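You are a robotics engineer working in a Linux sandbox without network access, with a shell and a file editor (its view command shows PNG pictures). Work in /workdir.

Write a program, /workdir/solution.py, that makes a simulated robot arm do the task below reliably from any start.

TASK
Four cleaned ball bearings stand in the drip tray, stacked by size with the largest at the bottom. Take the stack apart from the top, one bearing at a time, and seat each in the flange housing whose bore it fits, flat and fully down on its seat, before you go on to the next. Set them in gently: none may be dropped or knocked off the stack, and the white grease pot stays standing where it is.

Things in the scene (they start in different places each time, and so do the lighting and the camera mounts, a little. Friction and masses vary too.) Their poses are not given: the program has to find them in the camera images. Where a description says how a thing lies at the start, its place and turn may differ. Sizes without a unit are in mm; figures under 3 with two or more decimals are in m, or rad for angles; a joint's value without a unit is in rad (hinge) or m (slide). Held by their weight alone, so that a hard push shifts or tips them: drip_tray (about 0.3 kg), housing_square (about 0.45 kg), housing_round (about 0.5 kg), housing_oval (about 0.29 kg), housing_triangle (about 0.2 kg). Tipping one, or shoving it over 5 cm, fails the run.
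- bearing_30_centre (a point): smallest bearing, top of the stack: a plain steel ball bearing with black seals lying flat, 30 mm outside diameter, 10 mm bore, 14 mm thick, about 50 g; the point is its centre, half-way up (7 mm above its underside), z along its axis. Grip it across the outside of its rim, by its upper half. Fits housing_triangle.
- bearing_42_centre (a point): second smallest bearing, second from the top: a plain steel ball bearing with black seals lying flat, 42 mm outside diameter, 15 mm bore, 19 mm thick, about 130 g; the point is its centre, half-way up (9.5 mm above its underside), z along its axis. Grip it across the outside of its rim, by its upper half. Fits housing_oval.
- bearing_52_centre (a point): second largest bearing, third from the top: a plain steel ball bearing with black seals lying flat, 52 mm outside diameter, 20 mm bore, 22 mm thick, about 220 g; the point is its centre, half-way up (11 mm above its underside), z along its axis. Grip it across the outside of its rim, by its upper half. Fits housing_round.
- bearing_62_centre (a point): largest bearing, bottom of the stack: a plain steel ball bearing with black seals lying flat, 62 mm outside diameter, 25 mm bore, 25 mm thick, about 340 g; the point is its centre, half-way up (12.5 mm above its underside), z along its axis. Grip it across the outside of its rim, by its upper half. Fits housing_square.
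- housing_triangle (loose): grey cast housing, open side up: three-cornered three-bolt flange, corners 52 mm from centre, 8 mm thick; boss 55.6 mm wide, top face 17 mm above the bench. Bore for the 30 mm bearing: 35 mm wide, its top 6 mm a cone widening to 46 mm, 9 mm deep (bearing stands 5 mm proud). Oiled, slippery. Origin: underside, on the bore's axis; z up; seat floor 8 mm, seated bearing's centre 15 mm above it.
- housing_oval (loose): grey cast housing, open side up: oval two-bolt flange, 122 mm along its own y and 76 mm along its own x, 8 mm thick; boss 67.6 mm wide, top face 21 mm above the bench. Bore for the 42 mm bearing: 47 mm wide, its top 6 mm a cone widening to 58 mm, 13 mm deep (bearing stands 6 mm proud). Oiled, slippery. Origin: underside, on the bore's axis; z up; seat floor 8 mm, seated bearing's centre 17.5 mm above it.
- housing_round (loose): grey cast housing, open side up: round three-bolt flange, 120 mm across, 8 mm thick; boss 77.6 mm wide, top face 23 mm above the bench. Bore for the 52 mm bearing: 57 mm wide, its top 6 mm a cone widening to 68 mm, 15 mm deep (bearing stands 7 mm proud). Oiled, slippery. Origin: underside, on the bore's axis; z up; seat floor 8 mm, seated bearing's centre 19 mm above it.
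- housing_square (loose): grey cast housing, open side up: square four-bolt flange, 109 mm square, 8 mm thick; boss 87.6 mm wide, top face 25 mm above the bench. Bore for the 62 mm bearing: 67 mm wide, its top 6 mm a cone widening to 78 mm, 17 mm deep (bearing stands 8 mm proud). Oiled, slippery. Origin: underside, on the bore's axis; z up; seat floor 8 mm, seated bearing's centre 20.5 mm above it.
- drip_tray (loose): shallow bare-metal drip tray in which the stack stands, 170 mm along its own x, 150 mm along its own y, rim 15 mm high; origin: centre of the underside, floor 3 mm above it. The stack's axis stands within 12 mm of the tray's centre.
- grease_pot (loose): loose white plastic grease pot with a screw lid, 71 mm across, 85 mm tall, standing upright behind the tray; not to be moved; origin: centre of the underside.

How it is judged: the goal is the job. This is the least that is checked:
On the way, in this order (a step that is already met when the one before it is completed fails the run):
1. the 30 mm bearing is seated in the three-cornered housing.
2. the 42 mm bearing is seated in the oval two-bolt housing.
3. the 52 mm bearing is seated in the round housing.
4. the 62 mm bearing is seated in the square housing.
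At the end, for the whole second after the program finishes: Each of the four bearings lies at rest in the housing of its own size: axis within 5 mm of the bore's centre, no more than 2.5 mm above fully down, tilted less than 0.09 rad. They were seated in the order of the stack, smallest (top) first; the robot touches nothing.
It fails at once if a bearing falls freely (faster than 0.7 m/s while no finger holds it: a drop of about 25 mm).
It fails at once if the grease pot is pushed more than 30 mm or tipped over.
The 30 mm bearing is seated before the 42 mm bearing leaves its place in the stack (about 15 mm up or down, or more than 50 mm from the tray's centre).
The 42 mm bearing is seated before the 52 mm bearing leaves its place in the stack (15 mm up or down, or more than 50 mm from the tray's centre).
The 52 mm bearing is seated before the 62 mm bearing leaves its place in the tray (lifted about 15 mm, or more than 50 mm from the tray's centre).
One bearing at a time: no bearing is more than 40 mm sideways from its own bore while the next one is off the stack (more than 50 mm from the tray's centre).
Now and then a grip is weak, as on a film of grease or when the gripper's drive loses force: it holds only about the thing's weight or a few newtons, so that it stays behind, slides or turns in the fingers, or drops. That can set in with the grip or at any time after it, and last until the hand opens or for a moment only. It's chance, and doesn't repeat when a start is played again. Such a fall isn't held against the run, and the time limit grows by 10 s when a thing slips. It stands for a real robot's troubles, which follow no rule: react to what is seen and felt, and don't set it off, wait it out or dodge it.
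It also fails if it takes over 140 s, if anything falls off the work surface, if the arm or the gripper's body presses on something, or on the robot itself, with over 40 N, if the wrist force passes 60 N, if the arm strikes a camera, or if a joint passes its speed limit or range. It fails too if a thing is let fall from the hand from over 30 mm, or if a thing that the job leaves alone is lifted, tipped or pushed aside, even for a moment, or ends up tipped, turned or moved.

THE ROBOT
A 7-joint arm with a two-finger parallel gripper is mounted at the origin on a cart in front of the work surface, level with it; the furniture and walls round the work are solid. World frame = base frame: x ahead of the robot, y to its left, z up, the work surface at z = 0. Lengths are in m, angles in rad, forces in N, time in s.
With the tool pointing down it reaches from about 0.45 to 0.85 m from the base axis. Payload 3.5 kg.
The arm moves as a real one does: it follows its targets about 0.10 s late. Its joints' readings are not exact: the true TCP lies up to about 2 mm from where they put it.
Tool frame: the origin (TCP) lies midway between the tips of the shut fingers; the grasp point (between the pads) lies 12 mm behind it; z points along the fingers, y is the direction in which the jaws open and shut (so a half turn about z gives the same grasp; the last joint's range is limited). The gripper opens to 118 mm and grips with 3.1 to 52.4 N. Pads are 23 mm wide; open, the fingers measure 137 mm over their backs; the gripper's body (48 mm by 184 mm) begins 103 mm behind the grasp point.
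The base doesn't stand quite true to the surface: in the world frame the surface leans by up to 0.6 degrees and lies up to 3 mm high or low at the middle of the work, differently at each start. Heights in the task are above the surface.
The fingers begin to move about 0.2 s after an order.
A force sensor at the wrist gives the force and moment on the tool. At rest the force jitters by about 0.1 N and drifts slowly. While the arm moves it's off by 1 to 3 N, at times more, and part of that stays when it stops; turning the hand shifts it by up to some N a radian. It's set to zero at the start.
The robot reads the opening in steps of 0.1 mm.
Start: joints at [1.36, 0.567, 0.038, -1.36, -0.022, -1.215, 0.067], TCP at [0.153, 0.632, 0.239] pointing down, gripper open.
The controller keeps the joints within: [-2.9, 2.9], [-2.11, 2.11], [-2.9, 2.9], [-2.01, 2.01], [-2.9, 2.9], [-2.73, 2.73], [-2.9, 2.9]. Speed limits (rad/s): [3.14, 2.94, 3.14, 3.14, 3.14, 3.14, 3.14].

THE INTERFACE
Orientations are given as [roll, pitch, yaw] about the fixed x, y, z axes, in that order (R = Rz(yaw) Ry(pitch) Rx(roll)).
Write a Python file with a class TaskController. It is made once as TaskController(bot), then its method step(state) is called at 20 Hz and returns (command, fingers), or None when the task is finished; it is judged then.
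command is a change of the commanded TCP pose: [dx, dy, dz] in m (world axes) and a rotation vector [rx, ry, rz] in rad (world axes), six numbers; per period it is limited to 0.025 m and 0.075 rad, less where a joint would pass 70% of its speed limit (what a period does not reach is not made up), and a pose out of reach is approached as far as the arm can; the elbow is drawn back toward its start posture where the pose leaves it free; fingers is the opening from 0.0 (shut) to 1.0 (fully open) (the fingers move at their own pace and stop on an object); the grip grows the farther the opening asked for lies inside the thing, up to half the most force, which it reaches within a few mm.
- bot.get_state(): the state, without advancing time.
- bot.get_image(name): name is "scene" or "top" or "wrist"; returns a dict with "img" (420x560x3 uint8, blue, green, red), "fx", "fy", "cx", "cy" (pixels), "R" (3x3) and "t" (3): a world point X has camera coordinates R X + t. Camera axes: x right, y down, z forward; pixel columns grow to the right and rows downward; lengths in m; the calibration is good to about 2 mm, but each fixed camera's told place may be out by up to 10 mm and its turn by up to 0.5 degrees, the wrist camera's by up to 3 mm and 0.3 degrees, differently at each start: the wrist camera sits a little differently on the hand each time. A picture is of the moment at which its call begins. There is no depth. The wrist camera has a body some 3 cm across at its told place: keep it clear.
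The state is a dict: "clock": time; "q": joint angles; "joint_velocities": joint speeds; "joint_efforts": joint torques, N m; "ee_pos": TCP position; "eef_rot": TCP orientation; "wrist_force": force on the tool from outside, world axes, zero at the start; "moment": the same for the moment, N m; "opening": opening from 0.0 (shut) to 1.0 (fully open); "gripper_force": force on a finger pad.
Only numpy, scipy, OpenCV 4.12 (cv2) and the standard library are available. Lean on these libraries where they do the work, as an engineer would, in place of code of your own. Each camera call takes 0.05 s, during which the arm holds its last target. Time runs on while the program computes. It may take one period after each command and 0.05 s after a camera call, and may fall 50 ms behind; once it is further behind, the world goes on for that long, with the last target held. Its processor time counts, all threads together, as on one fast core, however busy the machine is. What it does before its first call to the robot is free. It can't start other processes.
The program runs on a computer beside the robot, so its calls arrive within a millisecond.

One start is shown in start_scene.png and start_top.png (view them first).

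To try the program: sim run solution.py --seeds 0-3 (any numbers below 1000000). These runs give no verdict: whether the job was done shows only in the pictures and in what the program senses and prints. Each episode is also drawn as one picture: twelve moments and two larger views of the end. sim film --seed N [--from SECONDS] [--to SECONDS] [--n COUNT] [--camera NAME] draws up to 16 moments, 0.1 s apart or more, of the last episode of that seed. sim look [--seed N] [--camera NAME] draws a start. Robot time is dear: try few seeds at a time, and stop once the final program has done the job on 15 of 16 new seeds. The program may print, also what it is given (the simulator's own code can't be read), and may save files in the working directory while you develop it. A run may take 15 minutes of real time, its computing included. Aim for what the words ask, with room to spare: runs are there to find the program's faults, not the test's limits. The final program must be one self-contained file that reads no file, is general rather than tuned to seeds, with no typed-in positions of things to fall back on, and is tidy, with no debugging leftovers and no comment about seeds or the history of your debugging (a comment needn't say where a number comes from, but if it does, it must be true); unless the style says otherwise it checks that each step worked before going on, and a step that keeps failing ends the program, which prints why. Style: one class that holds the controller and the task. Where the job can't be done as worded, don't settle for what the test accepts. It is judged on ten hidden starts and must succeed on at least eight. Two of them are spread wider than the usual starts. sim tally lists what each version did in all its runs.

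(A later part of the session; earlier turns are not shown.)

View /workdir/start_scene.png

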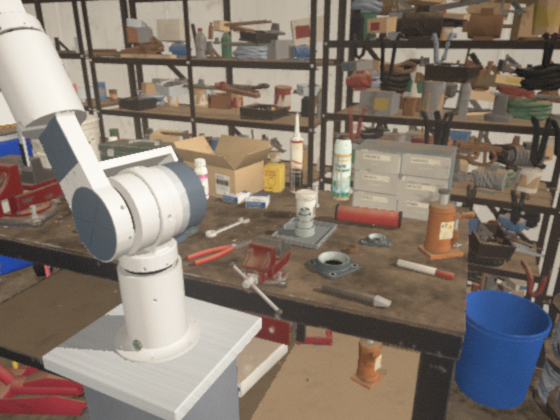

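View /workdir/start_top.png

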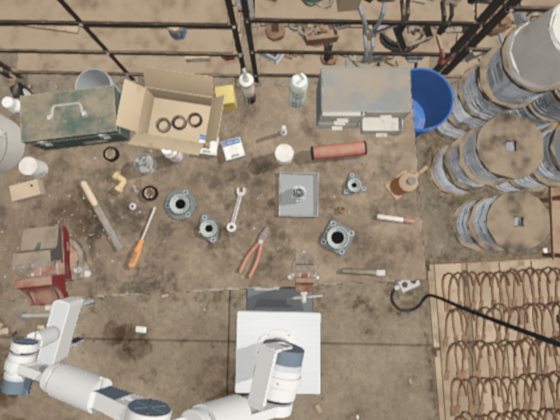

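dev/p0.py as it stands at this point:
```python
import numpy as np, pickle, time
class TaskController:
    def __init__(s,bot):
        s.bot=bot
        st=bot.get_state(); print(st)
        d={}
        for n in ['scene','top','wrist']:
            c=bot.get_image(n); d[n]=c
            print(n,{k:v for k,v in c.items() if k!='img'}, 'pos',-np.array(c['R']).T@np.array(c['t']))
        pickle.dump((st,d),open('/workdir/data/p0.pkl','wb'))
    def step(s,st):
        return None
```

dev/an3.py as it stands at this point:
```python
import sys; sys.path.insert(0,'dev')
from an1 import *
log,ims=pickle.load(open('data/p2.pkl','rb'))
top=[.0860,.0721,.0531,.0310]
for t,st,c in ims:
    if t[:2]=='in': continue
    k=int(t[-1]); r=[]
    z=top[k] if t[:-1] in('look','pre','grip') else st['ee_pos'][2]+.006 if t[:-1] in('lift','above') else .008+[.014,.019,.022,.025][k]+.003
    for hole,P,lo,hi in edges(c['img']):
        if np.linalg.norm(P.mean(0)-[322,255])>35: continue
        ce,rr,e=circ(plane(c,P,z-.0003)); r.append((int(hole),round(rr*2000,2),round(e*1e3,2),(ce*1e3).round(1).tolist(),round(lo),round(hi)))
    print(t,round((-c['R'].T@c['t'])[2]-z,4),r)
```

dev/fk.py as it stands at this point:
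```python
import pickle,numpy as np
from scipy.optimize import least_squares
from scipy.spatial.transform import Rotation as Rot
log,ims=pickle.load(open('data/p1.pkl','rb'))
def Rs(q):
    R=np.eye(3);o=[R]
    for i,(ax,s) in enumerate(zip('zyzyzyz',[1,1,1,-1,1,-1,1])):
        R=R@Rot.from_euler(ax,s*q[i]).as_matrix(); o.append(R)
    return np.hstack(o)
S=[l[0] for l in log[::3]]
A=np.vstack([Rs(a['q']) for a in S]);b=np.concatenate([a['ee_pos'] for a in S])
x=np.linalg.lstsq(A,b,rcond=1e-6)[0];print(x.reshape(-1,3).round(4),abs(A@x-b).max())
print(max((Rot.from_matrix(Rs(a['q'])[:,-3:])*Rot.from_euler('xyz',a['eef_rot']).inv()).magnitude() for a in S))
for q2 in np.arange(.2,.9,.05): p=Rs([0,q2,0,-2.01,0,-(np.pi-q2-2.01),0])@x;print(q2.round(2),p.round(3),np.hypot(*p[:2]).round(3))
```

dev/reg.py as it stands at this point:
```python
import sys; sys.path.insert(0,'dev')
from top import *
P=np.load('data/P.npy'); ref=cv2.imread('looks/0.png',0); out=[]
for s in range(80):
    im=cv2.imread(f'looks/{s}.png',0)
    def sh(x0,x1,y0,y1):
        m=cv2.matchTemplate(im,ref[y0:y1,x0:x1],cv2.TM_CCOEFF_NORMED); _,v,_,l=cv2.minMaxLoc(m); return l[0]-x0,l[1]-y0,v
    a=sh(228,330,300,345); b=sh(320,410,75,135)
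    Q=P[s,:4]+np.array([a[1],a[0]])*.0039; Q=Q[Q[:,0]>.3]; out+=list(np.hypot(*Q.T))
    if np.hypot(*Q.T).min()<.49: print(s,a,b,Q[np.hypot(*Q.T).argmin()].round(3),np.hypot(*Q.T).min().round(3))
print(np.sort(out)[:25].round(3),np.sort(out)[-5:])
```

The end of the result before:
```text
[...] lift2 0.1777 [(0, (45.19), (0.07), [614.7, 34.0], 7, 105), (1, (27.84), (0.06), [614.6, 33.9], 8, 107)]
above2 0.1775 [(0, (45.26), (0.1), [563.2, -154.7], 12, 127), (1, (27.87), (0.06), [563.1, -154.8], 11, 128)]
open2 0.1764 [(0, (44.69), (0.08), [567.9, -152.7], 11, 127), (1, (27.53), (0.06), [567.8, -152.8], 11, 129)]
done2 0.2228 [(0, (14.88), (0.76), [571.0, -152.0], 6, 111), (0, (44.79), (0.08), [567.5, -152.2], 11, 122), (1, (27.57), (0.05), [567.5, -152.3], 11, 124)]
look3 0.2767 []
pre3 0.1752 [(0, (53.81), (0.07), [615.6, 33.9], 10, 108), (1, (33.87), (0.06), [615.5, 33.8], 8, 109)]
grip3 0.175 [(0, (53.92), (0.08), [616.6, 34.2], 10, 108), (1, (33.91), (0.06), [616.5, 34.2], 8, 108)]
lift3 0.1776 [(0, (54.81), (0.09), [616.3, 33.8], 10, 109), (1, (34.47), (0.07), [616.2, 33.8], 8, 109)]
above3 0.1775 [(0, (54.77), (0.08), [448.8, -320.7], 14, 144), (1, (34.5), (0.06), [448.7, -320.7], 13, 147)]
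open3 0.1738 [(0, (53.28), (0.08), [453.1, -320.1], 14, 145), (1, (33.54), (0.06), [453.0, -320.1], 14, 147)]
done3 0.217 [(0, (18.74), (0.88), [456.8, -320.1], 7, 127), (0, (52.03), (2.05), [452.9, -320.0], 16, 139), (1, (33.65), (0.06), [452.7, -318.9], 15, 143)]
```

```bash
cd /workdir; cat > solution.py <<'E'
"""Take a stack of four ball bearings apart and seat each in the housing that fits it.

The overhead camera gives the rough layout. The wrist camera then measures the black
disc in each housing's floor and the black seal of each bearing; being circles of known
size, these give a full pose from one picture. The wrist force sensor finds the seat.
"""
from collections import deque
from types import SimpleNamespace as Record

import cv2
import numpy as np
from scipy.ndimage import map_coordinates, uniform_filter1d
from scipy.optimize import least_squares
from scipy.spatial.transform import Rotation

MM = 0.001
UP = np.array([0.0, 0.0, 1.0])
PERIOD = 0.05

# Top of the stack first. Bearing: outside diameter, bore, thickness, and how far it stands
# proud when seated. Housing: diameter of the black disc in its floor, number of bolts,
# and the radii of the bolt circle, of the lobes round the bolts and of the flange's body.
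SIZES_MM = (
    ("three-cornered", 30, 10, 14, 5, 22.85, 3, 40.5, 11.5, 28),
    ("oval", 42, 15, 19, 6, 31.55, 2, 46.0, 15.0, 38),
    ("round", 52, 20, 22, 7, 41.45, 3, 50.5, 0.0, 60),
    ("square", 62, 25, 25, 8, 51.40, 4, 55.5, 15.0, 44),
)
SEAL_SPAN = (0.24, 0.78)      # the seal's edges, as shares of the way from bore to rim
SEAT_HEIGHT = 8 * MM
BOSS_WALL = 12.8 * MM         # radius of the boss less that of its bearing
TRAY_HALF = np.array([85, 75]) * MM
TRAY_FLOOR, TRAY_RIM = 3 * MM, 15 * MM
POT_RADIUS, POT_HEIGHT = 35.5 * MM, 85 * MM

FULL_GAP = 118 * MM
PAD_HALF_WIDTH = 11.5 * MM
OPEN_BY, SQUEEZE_BY = 10 * MM, 12 * MM    # finger gap asked for, against the diameter
FIRM_GRIP = 15.0              # N on a pad
BUMP_FORCE = 20.0             # N of unexpected force that stops a move

MAP_CELL = 3 * MM             # the overhead picture is redrawn as a map with this cell
WORK_RADII = (0.38, 0.88)
INNER_REACH = 0.48
TRAVEL_HEIGHT = 0.125         # of the empty fingertips
SEARCH_HEIGHT = 0.21
CARRY_HEIGHT = 0.045          # of a carried bearing's underside
ATTEMPTS = 6


class TaskController:
    """The task is a generator that moves a reference pose; step() makes the arm follow it."""

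    def __init__(self, bot):
        self.bot = bot
        self.state = bot.get_state()
        self.pos, self.rot = self._tool_pose()
        self.gap = FULL_GAP
        self.recent = deque([self.pos] * 3, maxlen=3)
        self.trim = np.zeros(3)
        self.catch_up = np.zeros(6)
        self.camera_shift = np.zeros(3)       # correction of the wrist camera's place, tool axes
        self.parts = [self._describe(*row) for row in SIZES_MM]
        for i, part in enumerate(self.parts):
            part.below = self.parts[i + 1:]
            part.stack_top = TRAY_FLOOR + sum(p.thick for p in self.parts[i:])
        self.tray = self.tray_turn = self.pot = self.stack = None
        self.task = self._run()

    def step(self, state):
        self.state = state
        pos, rot = self.pos + self.trim, self.rot
        self.catch_up = np.zeros(6)
        try:
            next(self.task)
        except StopIteration:
            return None
        # Leaky feedback against joint friction, relative to the reference as the arm lags it.
        self.trim = 0.75 * self.trim + 0.3 * np.clip(self._tracking_error(), -4 * MM, 4 * MM)
        self.recent.append(self.pos)
        command = np.r_[self.pos + self.trim - pos, (self.rot * rot.inv()).as_rotvec()]
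        return command + self.catch_up, float(np.clip(self.gap / FULL_GAP, 0.0, 1.0))

    @staticmethod
    def _describe(shape, outside, bore, thick, proud, disc, bolts, bolt_circle, lobe, body):
        return Record(
            name=f"{outside} mm bearing", housing=f"{shape} housing",
            radius=outside * MM / 2, thick=thick * MM, proud=proud * MM,
            depth=(proud - 1) * MM,           # a grip this deep keeps the fingertips off the boss
            seal=[(bore + share * (outside - bore)) * MM / 2 for share in SEAL_SPAN],
            disc=disc * MM / 2, bolts=bolts, bolt_circle=bolt_circle * MM,
            lobe=lobe * MM, body=body * MM,
            seat=None, seat_in_doubt=False, seated=False, blocked_yaws=[])

    # ------------------------------------------------------------------ the task

    def _run(self):
        try:
            yield from self._survey()
            for part in self.parts:
                yield from self._fit_bearing(part)
            print("All four bearings are seated.")
        except RuntimeError as reason:
            print(f"Stopped: {reason}.")

    def _survey(self):
        """Find the tray, the pot and the housings, and calibrate the wrist camera."""
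        places = self._read_layout(self.bot.get_image("top"))
        rough = {}
        for part in sorted(self.parts, key=lambda p: -self._bearing_angle(places[p.name][0])):
            for place in places[part.name]:
                yield from self._travel(np.r_[place, TRAVEL_HEIGHT])
                if self._measure_seat(part, place):
                    rough[part.name] = place
                    break
            else:
                raise RuntimeError(f"the {part.housing} was not found")
        yield from self._calibrate()
        for part in self.parts:
            part.seat = part.seat + self._facing(part.seat).apply(self.camera_shift)
        map_error = np.mean([p.seat[:2] - rough[p.name] for p in self.parts], axis=0)
        self.tray, self.pot = self.tray + map_error, self.pot + map_error

    def _calibrate(self):
        """Two turns of the hand over the stack show the camera's sideways error; a touch, its height."""
        part = self.parts[0]
        guess = np.r_[self.tray, part.stack_top]
        turns, centres = [], []
        for turn in (np.pi / 2, 0.0):
            found = yield from self._look_at(part, guess, turn)
            if found is None:
                raise RuntimeError("the top of the stack was not found in the tray")
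            guess = found.centre
            turns.append(self._tool_pose()[1].as_matrix())
            centres.append(guess)
        self.camera_shift[:2] = np.linalg.solve((turns[0] - turns[1])[:2, :2],
                                                (centres[1] - centres[0])[:2])
        top = centres[1] + turns[1] @ self.camera_shift
        self.gap = part.radius
        yield from self._move([top + 15 * MM * UP], speed=0.1)
        yield from self._settle()
        yield from self._move([top + 6 * MM * UP], speed=0.03)
        if not (yield from self._touch_down(12 * MM, force=1.5)):
            raise RuntimeError("the top of the stack was not felt where it was seen")
        felt = self.state["ee_pos"][2]
        self.camera_shift[2] = top[2] - felt
        self.stack = np.r_[top[:2], felt - part.stack_top]
        yield from self._move([self.pos + 15 * MM * UP], speed=0.08)

    def _fit_bearing(self, part):
        """Pick the bearing from wherever it lies and seat it, until it is seen to be seated."""
        guess = self.stack + part.stack_top * UP
        for attempt in range(ATTEMPTS + 1):
            found = yield from self._locate(part, guess)
            if self._is_seated(part, found):
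                part.seated = True
                print(f"{self.state['clock']:.1f} s: the {part.name} is seated in the {part.housing}.")
                return
            if attempt == ATTEMPTS:
                break
            for other in self.parts:
                if attempt and np.linalg.norm((other.seat - found.centre)[:2]) < 0.1:
                    other.seat_in_doubt = True
            guess = found.centre
            held = yield from self._pick(part, found)
            if held is not None:
                guess = yield from self._deliver(part, held)
        raise RuntimeError(f"the {part.name} was not seated in {ATTEMPTS} attempts")

    def _is_seated(self, part, found):
        error = found.centre - (part.seat + part.thick * UP)
        return (np.hypot(*error[:2]) < part.radius and abs(error[2]) < 2.5 * MM
                and self._tilt(found.axis) < 0.06)

    def _locate(self, part, guess):
        """Measure the bearing at the guessed place; search for it if there is none or it is wrong."""
        if guess is not None:
            found = yield from self._look_at(part, guess)
            if found is not None:
                return found
        here = self.pos[:2] if guess is None else guess[:2]
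        self.gap = 2 * part.radius + OPEN_BY
        yield from self._move([np.r_[self.pos[:2], SEARCH_HEIGHT]], speed=0.3)
        self.gap = FULL_GAP
        views = [(here, 0.0), (here, 1.5), (here, -1.5), (self.stack[:2], 0.0)]
        views += [(other.seat[:2], 0.0) for other in self.parts]
        for place, turn in views:
            yield from self._travel(np.r_[place, SEARCH_HEIGHT], turn)
            found = self._see_loose_bearing(part)
            if found is not None:
                closer = yield from self._look_at(part, found.centre, turn)
                return closer or found
        raise RuntimeError(f"the {part.name} was lost and is not to be seen lying face up")

    def _look_at(self, part, guess, turn=0.0):
        self.gap = max(self.gap, 2 * part.radius + OPEN_BY)
        yield from self._travel(np.r_[guess[:2], TRAVEL_HEIGHT], turn)
        return self._see_loose_bearing(part)

    def _pick(self, part, found):
        """Grip the rim and lift a little. Returns the bearing's pose in the hand, or None."""
        self.gap = 2 * part.radius + OPEN_BY
        yaw, rot = self._choose_grip(part, found)
        yield from self._move([np.r_[(found.centre + 0.04 * found.axis)[:2], self.pos[2]],
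                               found.centre + 0.04 * found.axis,
                               found.centre + 10 * MM * found.axis], rot, speed=0.2)
        yield from self._settle()
        found = self._see_bearing(part, found.centre, 8 * MM) or found
        if not (yield from self._move([found.centre + rot.apply([0, 0, part.depth])],
                                      speed=0.04, stop_force=5.0)):
            print(f"The fingers were stopped on their way down beside the {part.name}.")
            part.blocked_yaws.append(yaw)
            yield from self._move([self.pos + 15 * MM * found.axis], speed=0.08)
            return None
        yield from self._settle()
        for self.gap in np.linspace(self.gap, 2 * part.radius - SQUEEZE_BY, 9):
            yield
        yield from self._wait(0.25)
        if not self._grips_firmly(part):
            print(f"The grip on the {part.name} did not build up.")
            yield from self._release(part)
            return None
        yield from self._move([self.pos + 7 * MM * UP], speed=0.03)
        yield from self._settle()
        held = self._see_in_hand(part)
        if (held is not None and self._grips_firmly(part)
                and -held.centre[2] > part.depth - 1.5 * MM):
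            return held
        print(f"The {part.name} slipped as it was lifted.")
        if self._holds(part):
            yield from self._touch_down(8 * MM, force=2.5)
        yield from self._release(part)
        return None

    def _deliver(self, part, held):
        """Carry the bearing to its housing and lower it in. Returns where its top should now be."""
        for _ in range(3):
            if part.seat_in_doubt:
                # With the hand to one side, the camera sees the housing past the bearing.
                aside = part.seat + self._facing(part.seat).apply([0, 0.085, 0])
                if not (yield from self._carry(part, held, aside)):
                    break
                self._measure_seat(part, part.seat[:2])
            if not (yield from self._carry(part, held, part.seat)):
                break
            held = self._see_in_hand(part) or held
            goal, rot = self._pose_for(held, part.seat + part.thick * UP)
            goal[2] = max(goal[2], part.seat[2] + part.thick - part.proud)
            yield from self._move([np.r_[goal[:2], self.pos[2]]], rot, speed=0.05)
            if (yield from self._move([goal + 4 * MM * UP], speed=0.06, stop_force=6.0)):
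                yield from self._touch_down(9 * MM, force=2.5)
            if not self._holds(part) or self.state["ee_pos"][2] < goal[2] + 3 * MM:
                yield from self._release(part)
                return part.seat + part.thick * UP
            print(f"The {part.name} met the {part.housing} above its seat.")
            part.seat_in_doubt = True
        else:
            raise RuntimeError(f"the {part.name} does not go into the {part.housing}")
        print(f"The {part.name} slipped out of the fingers on the way.")
        return None

    def _carry(self, part, held, place):
        """Bring the bearing, level, to hover over a place. False if it is lost on the way."""
        goal, rot = self._pose_for(held, np.r_[place[:2], CARRY_HEIGHT + part.thick])
        if not (yield from self._move(self._carry_route(part, goal), rot, speed=0.25, carrying=part)):
            return False
        yield from self._settle()
        return self._holds(part)

    def _release(self, part):
        """Open the fingers, rising as needed so that they do not drag what is under them."""
        self.gap = 2 * part.radius + OPEN_BY
        for _ in range(9):
            if self.state["gripper_force"] > 1.0 and self._gap() > 2 * part.radius + 2 * MM:
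                self.pos = self.pos + 0.4 * MM * UP
            yield
        yield from self._move([self.pos + self.rot.apply([0, 0, -12 * MM])], speed=0.08)

    def _holds(self, part):
        return abs(self._gap() - 2 * part.radius) < SQUEEZE_BY / 2

    def _grips_firmly(self, part):
        return self._holds(part) and self.state["gripper_force"] > FIRM_GRIP

    # ------------------------------------------------------------------ planning

    @staticmethod
    def _bearing_angle(place):
        return np.arctan2(place[1], place[0])

    def _facing(self, place, turn=0.0):
        """Tool pointing down. Unturned, the hand's narrow side faces the edge of the work area."""
        return Rotation.from_euler("xyz", [np.pi, 0.0, self._bearing_angle(place) + turn])

    @staticmethod
    def _tilt(axis):
        return np.arccos(np.clip(axis[2], -1.0, 1.0))

    def _leaning(self, axis):
        """The rotation that takes the vertical to an axis; none for a lean within the camera's noise."""
        if self._tilt(axis) < 0.05:
            return Rotation.identity()
        return Rotation.align_vectors([axis], [UP])[0]

    def _pose_for(self, held, top):
        """The tool pose that puts the held bearing level, with the centre of its top face at top."""
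        rot = self._facing(top)
        rot = self._leaning(rot.apply(held.axis)).inv() * rot
        return top - rot.apply(held.centre), rot

    def _obstacles(self, part):
        """Upright tubes round this bearing, as rows of x, y, inner radius, outer radius, top."""
        rows = [[*self.pot, 0.0, POT_RADIUS + 5 * MM, POT_HEIGHT]]
        rows += [[*self.stack[:2], 0.0, p.radius, self.stack[2] + p.stack_top] for p in part.below]
        for p in self.parts:
            top = p.seat[2] + p.thick - (0.0 if p.seated else p.proud)
            rows.append([*p.seat[:2], 0.0 if p.seated else p.radius + 4 * MM,
                         p.radius + BOSS_WALL, top])
        corners = TRAY_HALF * np.array([[1, 1], [-1, 1], [-1, -1], [1, -1], [1, 1]])
        rim = np.vstack([np.linspace(a, b, 20) for a, b in zip(corners, corners[1:])])
        rim = Rotation.from_euler("z", self.tray_turn).apply(np.c_[rim, np.zeros(len(rim))])
        rows += [[*(self.tray + r[:2]), 0.0, 4 * MM, self.stack[2] + TRAY_RIM] for r in rim]
        return np.array(rows)

    def _choose_grip(self, part, found):
        """The turn about the bearing's axis that leaves the fingers the most room."""
        x, y, inner, outer, top = self._obstacles(part).T
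        fingers = np.array([[along, side * (self.gap / 2 + out), part.depth - rise]
                            for along in (-PAD_HALF_WIDTH, 0.0, PAD_HALF_WIDTH) for side in (-1, 1)
                            for out, rise in ((0.0, 0.0), (7 * MM, 0.0), (12 * MM, 0.03))])
        lean = self._leaning(found.axis)
        options = []
        for turn in np.linspace(-np.pi / 2, np.pi / 2, 19):
            yaw = self._bearing_angle(found.centre) + turn
            rot = lean * self._facing(found.centre, turn)
            points = found.centre + rot.apply(fingers)
            distance = np.hypot(points[:, :1] - x, points[:, 1:2] - y)
            room = np.max([distance - outer, inner - distance, points[:, 2:] - top], axis=0).min(1)
            cost = np.sum(np.maximum(4 * MM - room, 0.0) ** 2) / MM ** 2 + 2 * abs(turn)
            cost += 30 * abs(rot.apply([0, 1, 0])[2])     # level jaws clear what a tilted bearing leans on
            cost += sum(500 * np.cos(yaw - blocked) ** 8 for blocked in part.blocked_yaws)
            options.append((cost, yaw, rot))
        return min(options, key=lambda option: option[0])[1:]

    def _ground_track(self, goal, bulge=0.0):
        """A line to the goal, bowed sideways by bulge and kept out of the arm's inner limit."""
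        share = np.linspace(0.0, 1.0, 40)[:, None]
        start, step = self.pos[:2], goal[:2] - self.pos[:2]
        track = start + share * step + 4 * share * (1 - share) * bulge * np.array([-step[1], step[0]])
        radii = np.hypot(*track.T)
        least = np.minimum(np.linspace(radii[0], radii[-1], len(track)), INNER_REACH)
        return track * np.maximum(least / radii, 1.0)[:, None]

    def _carry_route(self, part, goal):
        """A low route that goes round what stands in the way where it can, and else over it."""
        x, y, _, outer, top = self._obstacles(part).T
        hang = part.thick - part.depth
        options = []
        for bulge in (0.0, 0.1, -0.1, 0.2, -0.2, 0.35, -0.35):
            track = self._ground_track(goal, bulge)
            radii = np.hypot(*track.T)
            if bulge and radii.max() > max(radii[0], radii[-1]) + 5 * MM:
                continue
            room = np.hypot(track[:, :1] - x, track[:, 1:] - y) - outer - part.radius
            floor = (top + 8 * MM + hang - 0.6 * np.maximum(room - 0.02, 0.0)).max(1)
            heights = np.maximum(floor, goal[2])
            length = np.linalg.norm(np.diff(track, axis=0), axis=1).sum()
            crossing = np.mean((room[:, top > TRAY_RIM + self.stack[2]] < 0.01).any(1))
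            cost = length * (1 + 2 * crossing) + 10 * np.mean(heights - goal[2])
            options.append((cost, np.c_[track, heights]))
        return min(options, key=lambda option: option[0])[1]

    # ------------------------------------------------------------------ motion

    def _tool_pose(self):
        return np.array(self.state["ee_pos"]), Rotation.from_euler("xyz", self.state["eef_rot"])

    def _gap(self):
        return self.state["opening"] * FULL_GAP

    def _tracking_error(self):
        return self.recent[0] - self.state["ee_pos"]

    def _wait(self, seconds):
        for _ in range(round(seconds / PERIOD)):
            yield

    def _settle(self):
        """Let the arm come to rest, making up for any command that it could not follow."""
        yield from self._wait(0.25)
        for _ in range(20):
            error = self._tracking_error()
            turn = (self.rot * self._tool_pose()[1].inv()).as_rotvec()
            shifted, turned = np.linalg.norm(error) > 2 * MM, np.linalg.norm(turn) > 0.015
            if not (turned or np.linalg.norm(error) > 0.8 * MM):
                return
            self.catch_up = 0.2 * np.r_[error * shifted, turn * turned]
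            yield

    def _travel(self, goal, turn=0.0):
        """Take the empty hand up, across and down to a place."""
        if self.pos[2] < TRAVEL_HEIGHT - 5 * MM:
            yield from self._move([np.r_[self.pos[:2], TRAVEL_HEIGHT]], speed=0.3)
        track = self._ground_track(goal)
        heights = goal[2] + (self.pos[2] - goal[2]) * (1 - np.linspace(0, 1, len(track)) ** 3)
        yield from self._move(np.c_[track, heights], self._facing(goal, turn), speed=0.4)
        yield from self._settle()

    def _move(self, waypoints, rot=None, speed=0.2, stop_force=None, carrying=None):
        """Follow waypoints smoothly. False if stopped by stop_force or by losing what is carried."""
        start_rot = self.rot
        turn = np.zeros(3) if rot is None else (rot * start_rot.inv()).as_rotvec()
        points = np.vstack([self.pos, waypoints])
        along = np.r_[0.0, np.cumsum(np.linalg.norm(np.diff(points, axis=0), axis=1))]
        if along[-1] < 0.2 * MM and np.linalg.norm(turn) < 0.002:
            return True
        duration = np.pi / 2 * max(along[-1] / speed, np.linalg.norm(turn) / 1.2)
        ticks = int(np.ceil(max(duration, np.sqrt(4 * along[-1])) / PERIOD))
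        share = np.pad(0.5 - 0.5 * np.cos(np.linspace(0, np.pi, ticks + 1)), (1, 2), mode="edge")
        path = np.column_stack([np.interp(share * along[-1], along, c) for c in points.T] + [share])
        path = uniform_filter1d(path, 5, axis=0, mode="nearest")
        start_force = np.array(self.state["wrist_force"])
        for row in path:
            self.pos, self.rot = row[:3], Rotation.from_rotvec(row[3] * turn) * start_rot
            yield
            if carrying is not None and not self._holds(carrying):
                yield from self._brake()
                return False
            if np.linalg.norm(self.state["wrist_force"] - start_force) > (stop_force or BUMP_FORCE):
                yield from self._back_off(start_force)
                if stop_force is None:
                    raise RuntimeError("the hand ran into something")
                return False
        return True

    def _brake(self):
        step = self.pos - self.recent[-2]
        for share in (0.75, 0.5, 0.25):
            self.pos = self.pos + share * step
            yield

    def _touch_down(self, distance, force):
        """Creep down until the upward force has grown by force. False if nothing is met."""
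        step = 0.35 * MM
        readings = deque([np.array(self.state["wrist_force"])], maxlen=8)
        for _ in range(int(distance / step)):
            self.pos = self.pos - step * UP
            yield
            free = np.median(readings, axis=0)
            if self.state["wrist_force"][2] - free[2] > force:
                yield from self._back_off(free)
                return True
            readings.append(np.array(self.state["wrist_force"]))
        return False

    def _back_off(self, free_force):
        """Stop where the tool is, and give way until it presses with only a few newtons."""
        self.pos, self.trim = self._tool_pose()[0], np.zeros(3)
        self.recent.extend([self.pos] * 3)
        yield from self._wait(0.15)
        for _ in range(15):
            load = self.state["wrist_force"] - free_force
            if np.linalg.norm(load) < 5.0:
                return
            self.pos = self.pos + 0.2 * MM * load / np.linalg.norm(load)
            yield

    # ------------------------------------------------------------------ overhead camera

    @staticmethod
    def _project(camera, points):
        local = points @ camera["R"].T + camera["t"]
        return (camera["fx"] * local[..., 0] / local[..., 2] + camera["cx"],
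                camera["fy"] * local[..., 1] / local[..., 2] + camera["cy"])

    def _read_layout(self, camera):
        """Place the tray and the pot; return each housing's likely places, the best first."""
        cells = np.stack(np.meshgrid(np.arange(0.1, 1.05, MAP_CELL), np.arange(-0.7, 0.7, MAP_CELL),
                                     indexing="ij"), axis=-1)
        radii = np.linalg.norm(cells, axis=-1)
        in_reach = (radii > WORK_RADII[0]) & (radii < WORK_RADII[1])

        def level(height):
            u, v = self._project(camera, np.dstack([cells, np.full(radii.shape, height)]))
            return cv2.remap(camera["img"], np.float32(u), np.float32(v), cv2.INTER_LINEAR).astype("f4")

        def match(image, template):
            score = cv2.matchTemplate(image, np.float32(template), cv2.TM_CCOEFF_NORMED)
            return np.pad(score, len(template) // 2)

        def peak(score):
            return cells[np.unravel_index(score.argmax(), score.shape)]

        def away_from(place, distance):
            return np.linalg.norm(cells - place, axis=-1) > distance

        bench = level(0.01)
        greyness = (bench[..., 0] - bench[..., 2]) / (bench.sum(2) + 30)
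        u, v = self._grid(0.13, MAP_CELL)
        turns = np.radians(np.arange(0, 180, 6))
        scores = [match(greyness, (abs(u * np.cos(a) + v * np.sin(a)) < TRAY_HALF[0])
                        & (abs(v * np.cos(a) - u * np.sin(a)) < TRAY_HALF[1])) * in_reach for a in turns]
        best = int(np.argmax([score.max() for score in scores]))
        self.tray, self.tray_turn = peak(scores[best]), turns[best]

        lid = np.hypot(*self._grid(POT_RADIUS + 0.012, MAP_CELL)) < POT_RADIUS
        self.pot = peak(match(level(POT_HEIGHT).min(2), lid) * ~away_from(self.tray, 0.3))

        blue = np.ascontiguousarray(bench[..., 0])
        scores = {part.name: np.max([match(blue, self._draw_housing(part, turn)) for turn in
                                     np.arange(0, 2 * np.pi / part.bolts, 0.2)], axis=0)
                  * in_reach * away_from(self.tray, 0.08) for part in self.parts}
        places, free = {}, np.ones_like(in_reach)
        while len(places) < len(scores):
            name = max((n for n in scores if n not in places), key=lambda n: (scores[n] * free).max())
            places[name] = [peak(scores[name] * free)]
            free &= away_from(places[name][0], 0.06)
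        for name, score in scores.items():
            for _ in range(2):
                score *= away_from(places[name][-1], 0.06)
                places[name].append(peak(score))
        return places

    @staticmethod
    def _grid(half_width, cell):
        steps = np.arange(-round(half_width / cell), round(half_width / cell) + 1) * cell
        return np.meshgrid(steps, steps, indexing="ij")

    def _draw_housing(self, part, turn):
        """A housing's brightness from above: grey flange, bright bore and bolt seats, black holes."""
        u, v = self._grid(max(part.bolt_circle + part.lobe, part.body) + 6 * MM, MM)
        middle = len(u) // 2
        angles = turn + 2 * np.pi * np.arange(part.bolts) / part.bolts
        bolts = part.bolt_circle * np.c_[np.cos(angles), np.sin(angles)]
        to_centre = np.hypot(u, v)
        to_bolt = np.min([np.hypot(u - x, v - y) for x, y in bolts], axis=0)
        picture = np.full(u.shape, 0.35, "f4")
        flange = cv2.findNonZero(np.uint8((to_centre < part.body) | (to_bolt < part.lobe)))
        cv2.fillConvexPoly(picture, cv2.convexHull(flange), 0.58)
        picture[(to_centre < part.radius + 9 * MM) | (to_bolt < 9 * MM)] = 0.95
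        picture[(to_centre < part.disc) | (to_bolt < 4.5 * MM)] = 0.1
        stride = round(MAP_CELL / MM)
        return cv2.GaussianBlur(picture, (0, 0), 3)[middle % stride::stride, middle % stride::stride]

    # ------------------------------------------------------------------ wrist camera

    def _measure_seat(self, part, place):
        """Set the centre of the housing's seat from the disc in its floor. False if it is not seen."""
        found = self._see_circles([(part.disc, True)], np.r_[place, SEAT_HEIGHT],
                                  [0.045, 0.045, 0.015], level=True)
        if found is not None:
            part.seat, part.seat_in_doubt = found.centre, False
        return found is not None

    def _see_bearing(self, part, near, within):
        """The centre and axis of the bearing's top face."""
        return self._see_circles([(part.seal[0], False), (part.seal[1], True)], near, within)

    def _see_loose_bearing(self, part):
        """A bearing of another size would seem to be far above or below any possible height."""
        lowest = part.thick - 12 * MM
        highest = max(part.stack_top, part.thick + 0.035) + 12 * MM
        return self._see_bearing(part, np.r_[self.pos[:2], (lowest + highest) / 2],
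                                 [0.5, 0.5, (highest - lowest) / 2])

    def _see_in_hand(self, part):
        """The bearing's top face in tool axes."""
        found = self._see_bearing(part, self.pos + part.depth * UP, 15 * MM)
        if found is None:
            return None
        pos, rot = self._tool_pose()
        return Record(centre=rot.inv().apply(found.centre - pos), axis=rot.inv().apply(found.axis))

    def _see_circles(self, circles, near, within, level=False):
        """The pose of concentric circles, given as (radius, dark inside), in a box round near."""
        self.state = self.bot.get_state()
        camera = dict(self.bot.get_image("wrist"))
        camera["place"] = -camera["R"].T @ camera["t"] + self._tool_pose()[1].apply(self.camera_shift)
        camera["t"] = -camera["R"] @ camera["place"]
        grey = camera["img"].mean(2, dtype="f4")
        for threshold in (30, 50, 75):
            fits = []
            for outline, dark_inside in self._ellipses(grey < threshold):
                rays = self._rays(camera, *outline.T)
                for radius in (r for r, dark in circles if dark == dark_inside):
                    centre, axes = self._rough_pose(camera, rays, radius)
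                    slack = 0.1 * np.linalg.norm(centre - camera["place"])
                    if np.all(abs(centre - near) < np.add(within, slack)):
                        fits += [self._refine(camera, grey, circles, centre, axis, level)
                                 for axis in ([UP] if level else axes)]
            fits = [f for f in fits if f is not None and np.all(abs(f.centre - near) < within)]
            if fits:
                # An ellipse is the picture of two poses; of two that fit alike, the flatter is taken.
                return min(fits, key=lambda f: f.misfit * (1 + 0.5 * self._tilt(f.axis)))
        return None

    @staticmethod
    def _ellipses(dark):
        """The elliptical borders of dark regions, each with whether the dark is inside it."""
        contours, tree = cv2.findContours(np.uint8(dark), cv2.RETR_CCOMP, cv2.CHAIN_APPROX_NONE)
        angles = np.linspace(0, 2 * np.pi, 24, endpoint=False)
        for i, contour in enumerate(contours):
            if not 25 < len(contour) < 500:
                continue
            (u, v), (width, height), turn = cv2.fitEllipse(contour)
            area = np.pi * width * height / 4
            if min(width, height) > 0.35 * max(width, height) and \
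                    abs(cv2.contourArea(contour) - area) < 0.08 * area:
                points = (width * np.cos(angles) + 1j * height * np.sin(angles)) / 2
                points = points * np.exp(1j * np.radians(turn))
                yield np.c_[u + points.real, v + points.imag], tree[0, i, 3] < 0

    @staticmethod
    def _rays(camera, u, v):
        rays = np.c_[(u - camera["cx"]) / camera["fx"], (v - camera["cy"]) / camera["fy"],
                     np.ones(len(u))] @ camera["R"]
        return rays / np.linalg.norm(rays, axis=1, keepdims=True)

    @staticmethod
    def _rough_pose(camera, rays, radius):
        """A circle's centre and its possible axes, from rays spread evenly round its outline."""
        sight = rays.mean(0) / np.linalg.norm(rays.mean(0))
        spread, directions = np.linalg.eigh(np.cov(rays.T, bias=True))
        minor, major = np.sqrt(2 * spread[1:])
        lean = np.arccos(minor / major)
        axes = [-sight * np.cos(lean) + side * directions[:, 1] * np.sin(lean) for side in (-1, 1)]
        return camera["place"] + sight * radius / major, [axis for axis in axes if axis[2] > 0.3]

    def _refine(self, camera, grey, circles, centre, axis, level):
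        """Fit the circles to the edges near them. None unless most of each is seen and fits."""
        pixel = np.linalg.norm(centre - camera["place"]) / camera["fx"]

        def pose(x):
            normal = UP if level else np.r_[x[3:], 1.0]
            return x[:3], normal / np.linalg.norm(normal)

        def misfit(x, rays, radii):
            middle, normal = pose(x)
            reach = (middle - camera["place"]) @ normal / (rays @ normal)
            hits = camera["place"] + rays * reach[:, None]
            return (np.linalg.norm(hits - middle, axis=1) - radii) / pixel

        x = centre if level else np.r_[centre, axis[:2] / axis[2]]
        for _ in range(2):
            edges = [self._edge_rays(camera, grey, *pose(x), *circle, pixel) for circle in circles]
            if any(rays is None for rays in edges):
                return None
            radii = np.concatenate([np.full(len(e), c[0]) for e, c in zip(edges, circles)])
            fit = least_squares(misfit, x, args=(np.vstack(edges), radii), loss="soft_l1",
                                f_scale=0.2, x_scale="jac", ftol=1e-4, max_nfev=15)
            x = fit.x
        if np.percentile(abs(fit.fun), 75) > 0.4:
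            return None
        centre, axis = pose(x)
        return Record(centre=centre, axis=axis, misfit=np.mean(np.minimum(abs(fit.fun), 0.5)))

    def _edge_rays(self, camera, grey, centre, axis, radius, dark_inside, pixel):
        """Rays to where black turns to steel along a circle, or None if too little of it shows."""
        angles = np.linspace(0, 2 * np.pi, 64, endpoint=False)
        spokes = Rotation.align_vectors([axis], [UP])[0].apply(
            np.c_[np.cos(angles), np.sin(angles), np.zeros(len(angles))])
        radii = radius + np.linspace(-2.25, 2.25, 19) * (pixel if dark_inside else -pixel)
        u, v = self._project(camera, centre + spokes[:, None] * radii[:, None])
        profiles = map_coordinates(grey, [v, u], order=1)
        black, steel = profiles[:, :4].min(1), profiles[:, 9:].max(1)
        halfway = (black + steel) / 2
        after = np.argmax(profiles > halfway[:, None], axis=1)
        rows = np.flatnonzero((black < 80) & (steel > 1.5 * black + 25) & (after > 0))
        if len(rows) < 0.6 * len(angles):
            return None
        low, high = profiles[rows, after[rows] - 1], profiles[rows, after[rows]]
        index = after[rows] - (high - halfway[rows]) / (high - low)
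        edge = centre + spokes[rows] * np.interp(index, np.arange(len(radii)), radii)[:, None]
        return self._rays(camera, *self._project(camera, edge))
E
cat > dev/test_off.py <<'E'
import sys,pickle,time,cv2,numpy as np
sys.path.insert(0,'.')
import solution as S
np.set_printoptions(suppress=True,linewidth=200)
st0,d=pickle.load(open('data/p0.pkl','rb'))
class Bot:
    st=st0;cam=None
    def get_state(s): return s.st
    def get_image(s,n): return s.cam
b=Bot(); T=S.TaskController(b)
log,ims=pickle.load(open('data/p2.pkl','rb'))
for t,st,c in ims:
    if t[:2]=='in': continue
    b.st=st;b.cam=c;T.state=st;T.pos=st['ee_pos']; r=[]
    for p in T.parts:
        t0=time.process_time(); f=T._see_loose_bearing(p)
        if f: r.append(f"{p.name[:2]} {(f.centre*1e3).round(1)} {f.axis[:2].round(3)} {f.misfit:.3f} {time.process_time()-t0:.3f}s")
    print(t,r)
log,ims=pickle.load(open('data/p1.pkl','rb'))
for t,st,c in ims[4:12]:
    b.st=st;b.cam=c;T.state=st;T.pos=st['ee_pos']
    print(t,[(p.housing,(p.seat*1e3).round(1)) for p in T.parts if T._measure_seat(p,T.pos[:2])])
tiles=[]
for s in range(80):
    c=dict(d['top'],img=cv2.imread(f'looks/{s}.png')); t0=time.process_time(); pl=T._read_layout(c); dt=time.process_time()-t0
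    im=c['img'].copy()
    for k,(n,v) in enumerate(pl.items()):
        u,w=T._project(c,np.r_[v[0],.01]); cv2.putText(im,n[0],(int(u)+8,int(w)-8),0,.6,(0,255,255),2)
    u,w=T._project(c,np.r_[T.pot,.085]); cv2.circle(im,(int(u),int(w)),4,(0,0,255),-1)
    u,w=T._project(c,np.r_[T.tray,.01]); cv2.circle(im,(int(u),int(w)),4,(255,0,0),-1)
    tiles.append(im[115:295,150:420])
print(dt)
for k in range(2): cv2.imwrite(f'm{k}.png',np.vstack([np.hstack(tiles[40*k+i:40*k+i+5]) for i in range(0,40,5)]))
E
python3 dev/test_off.py
```

View /workdir/m0.png

View /workdir/m1.png

```text
look0 ['30 [611.9  34.5  85.2] [ 0.011 -0.008] 0.091 0.052s']
pre0 ['30 [611.8  33.9  85.5] [ 0.01  -0.015] 0.114 0.039s', '42 [581.1  23.   11. ] [ 0.009 -0.015] 0.194 0.036s']
grip0 ['30 [612.4  33.7  87. ] [ 0.012 -0.   ] 0.117 0.039s', '42 [581.8  22.7  13.4] [ 0.012 -0.002] 0.205 0.034s']
lift0 ['30 [611.   33.7  93.3] [ 0.02  -0.014] 0.133 0.016s', '42 [579.6  22.4  16.7] [ 0.037 -0.017] 0.208 0.022s']
above0 ['30 [350.7 362.5  46.1] [ 0.017 -0.003] 0.145 0.016s']
open0 ['30 [352.8 364.4  26.4] [-0.004 -0.004] 0.111 0.039s']
done0 ['30 [352.3 364.5  26.4] [ 0.002 -0.002] 0.107 0.046s']
look1 ['42 [612.5  34.   71.5] [ 0.004 -0.009] 0.079 0.041s']
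pre1 ['42 [612.9  33.4  71.6] [ 0.    -0.011] 0.098 0.031s']
grip1 ['42 [613.2  33.7  71.5] [ 0.002 -0.012] 0.103 0.037s']
lift1 []
above1 ['42 [531.  260.   52.6] [ 0.006 -0.012] 0.101 0.033s']
open1 ['42 [529.9 265.5  30.9] [ 0.006 -0.01 ] 0.098 0.032s']
done1 ['42 [529.5 265.9  31.1] [ 0.    -0.009] 0.099 0.039s']
look2 ['52 [614.   35.   52.8] [ 0.001 -0.017] 0.072 0.040s']
pre2 ['52 [614.7  34.2  52.5] [ 0.006 -0.014] 0.082 0.030s']
grip2 ['52 [614.6  34.   52.6] [ 0.004 -0.017] 0.095 0.030s']
lift2 ['52 [615.1  34.1  63.8] [ 0.003 -0.017] 0.093 0.030s']
above2 ['52 [ 563.7 -154.8   53.2] [ 0.002 -0.023] 0.093 0.033s']
open2 ['52 [ 567.4 -152.8   31.5] [ 0.003 -0.017] 0.090 0.035s']
done2 ['52 [ 567.2 -152.3   31.8] [ 0.006 -0.022] 0.077 0.040s']
look3 ['62 [615.1  34.8  31. ] [ 0.002 -0.01 ] 0.082 0.039s']
pre3 ['62 [615.5  33.8  30.6] [ 0.002 -0.012] 0.107 0.031s']
grip3 ['62 [616.7  34.2  31. ] [ 0.    -0.016] 0.105 0.030s']
lift3 ['62 [617.4  34.2  42.5] [ 0.002 -0.014] 0.102 0.023s']
above3 ['62 [ 450.  -321.1   57.9] [-0.011 -0.013] 0.105 0.024s']
open3 ['62 [ 452.3 -319.9   33.9] [-0.007 -0.011] 0.101 0.026s']
done3 ['62 [ 452.3 -318.8   34.1] [-0.005 -0.014] 0.098 0.042s']
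rnd12 [('round housing', array([ 561.7, -154.7,   11.7]))]
rnd06 [('round housing', array([ 561.9, -155.3,   11.1]))]
sq12 [('square housing', array([ 445.9, -319.7,    9.8]))]
sq06 [('square housing', array([ 445.9, -320.3,    9.8]))]
oval12 [('oval housing', array([531.2, 262.2,  13.1]))]
oval06 [('oval housing', array([531.6, 261.7,  12.9]))]
tri12 [('three-cornered housing', array([351. , 366.1,  10.9]))]
tri06 [('three-cornered housing', array([351.3, 365.7,  11.1]))]
0.2955410040000004
```

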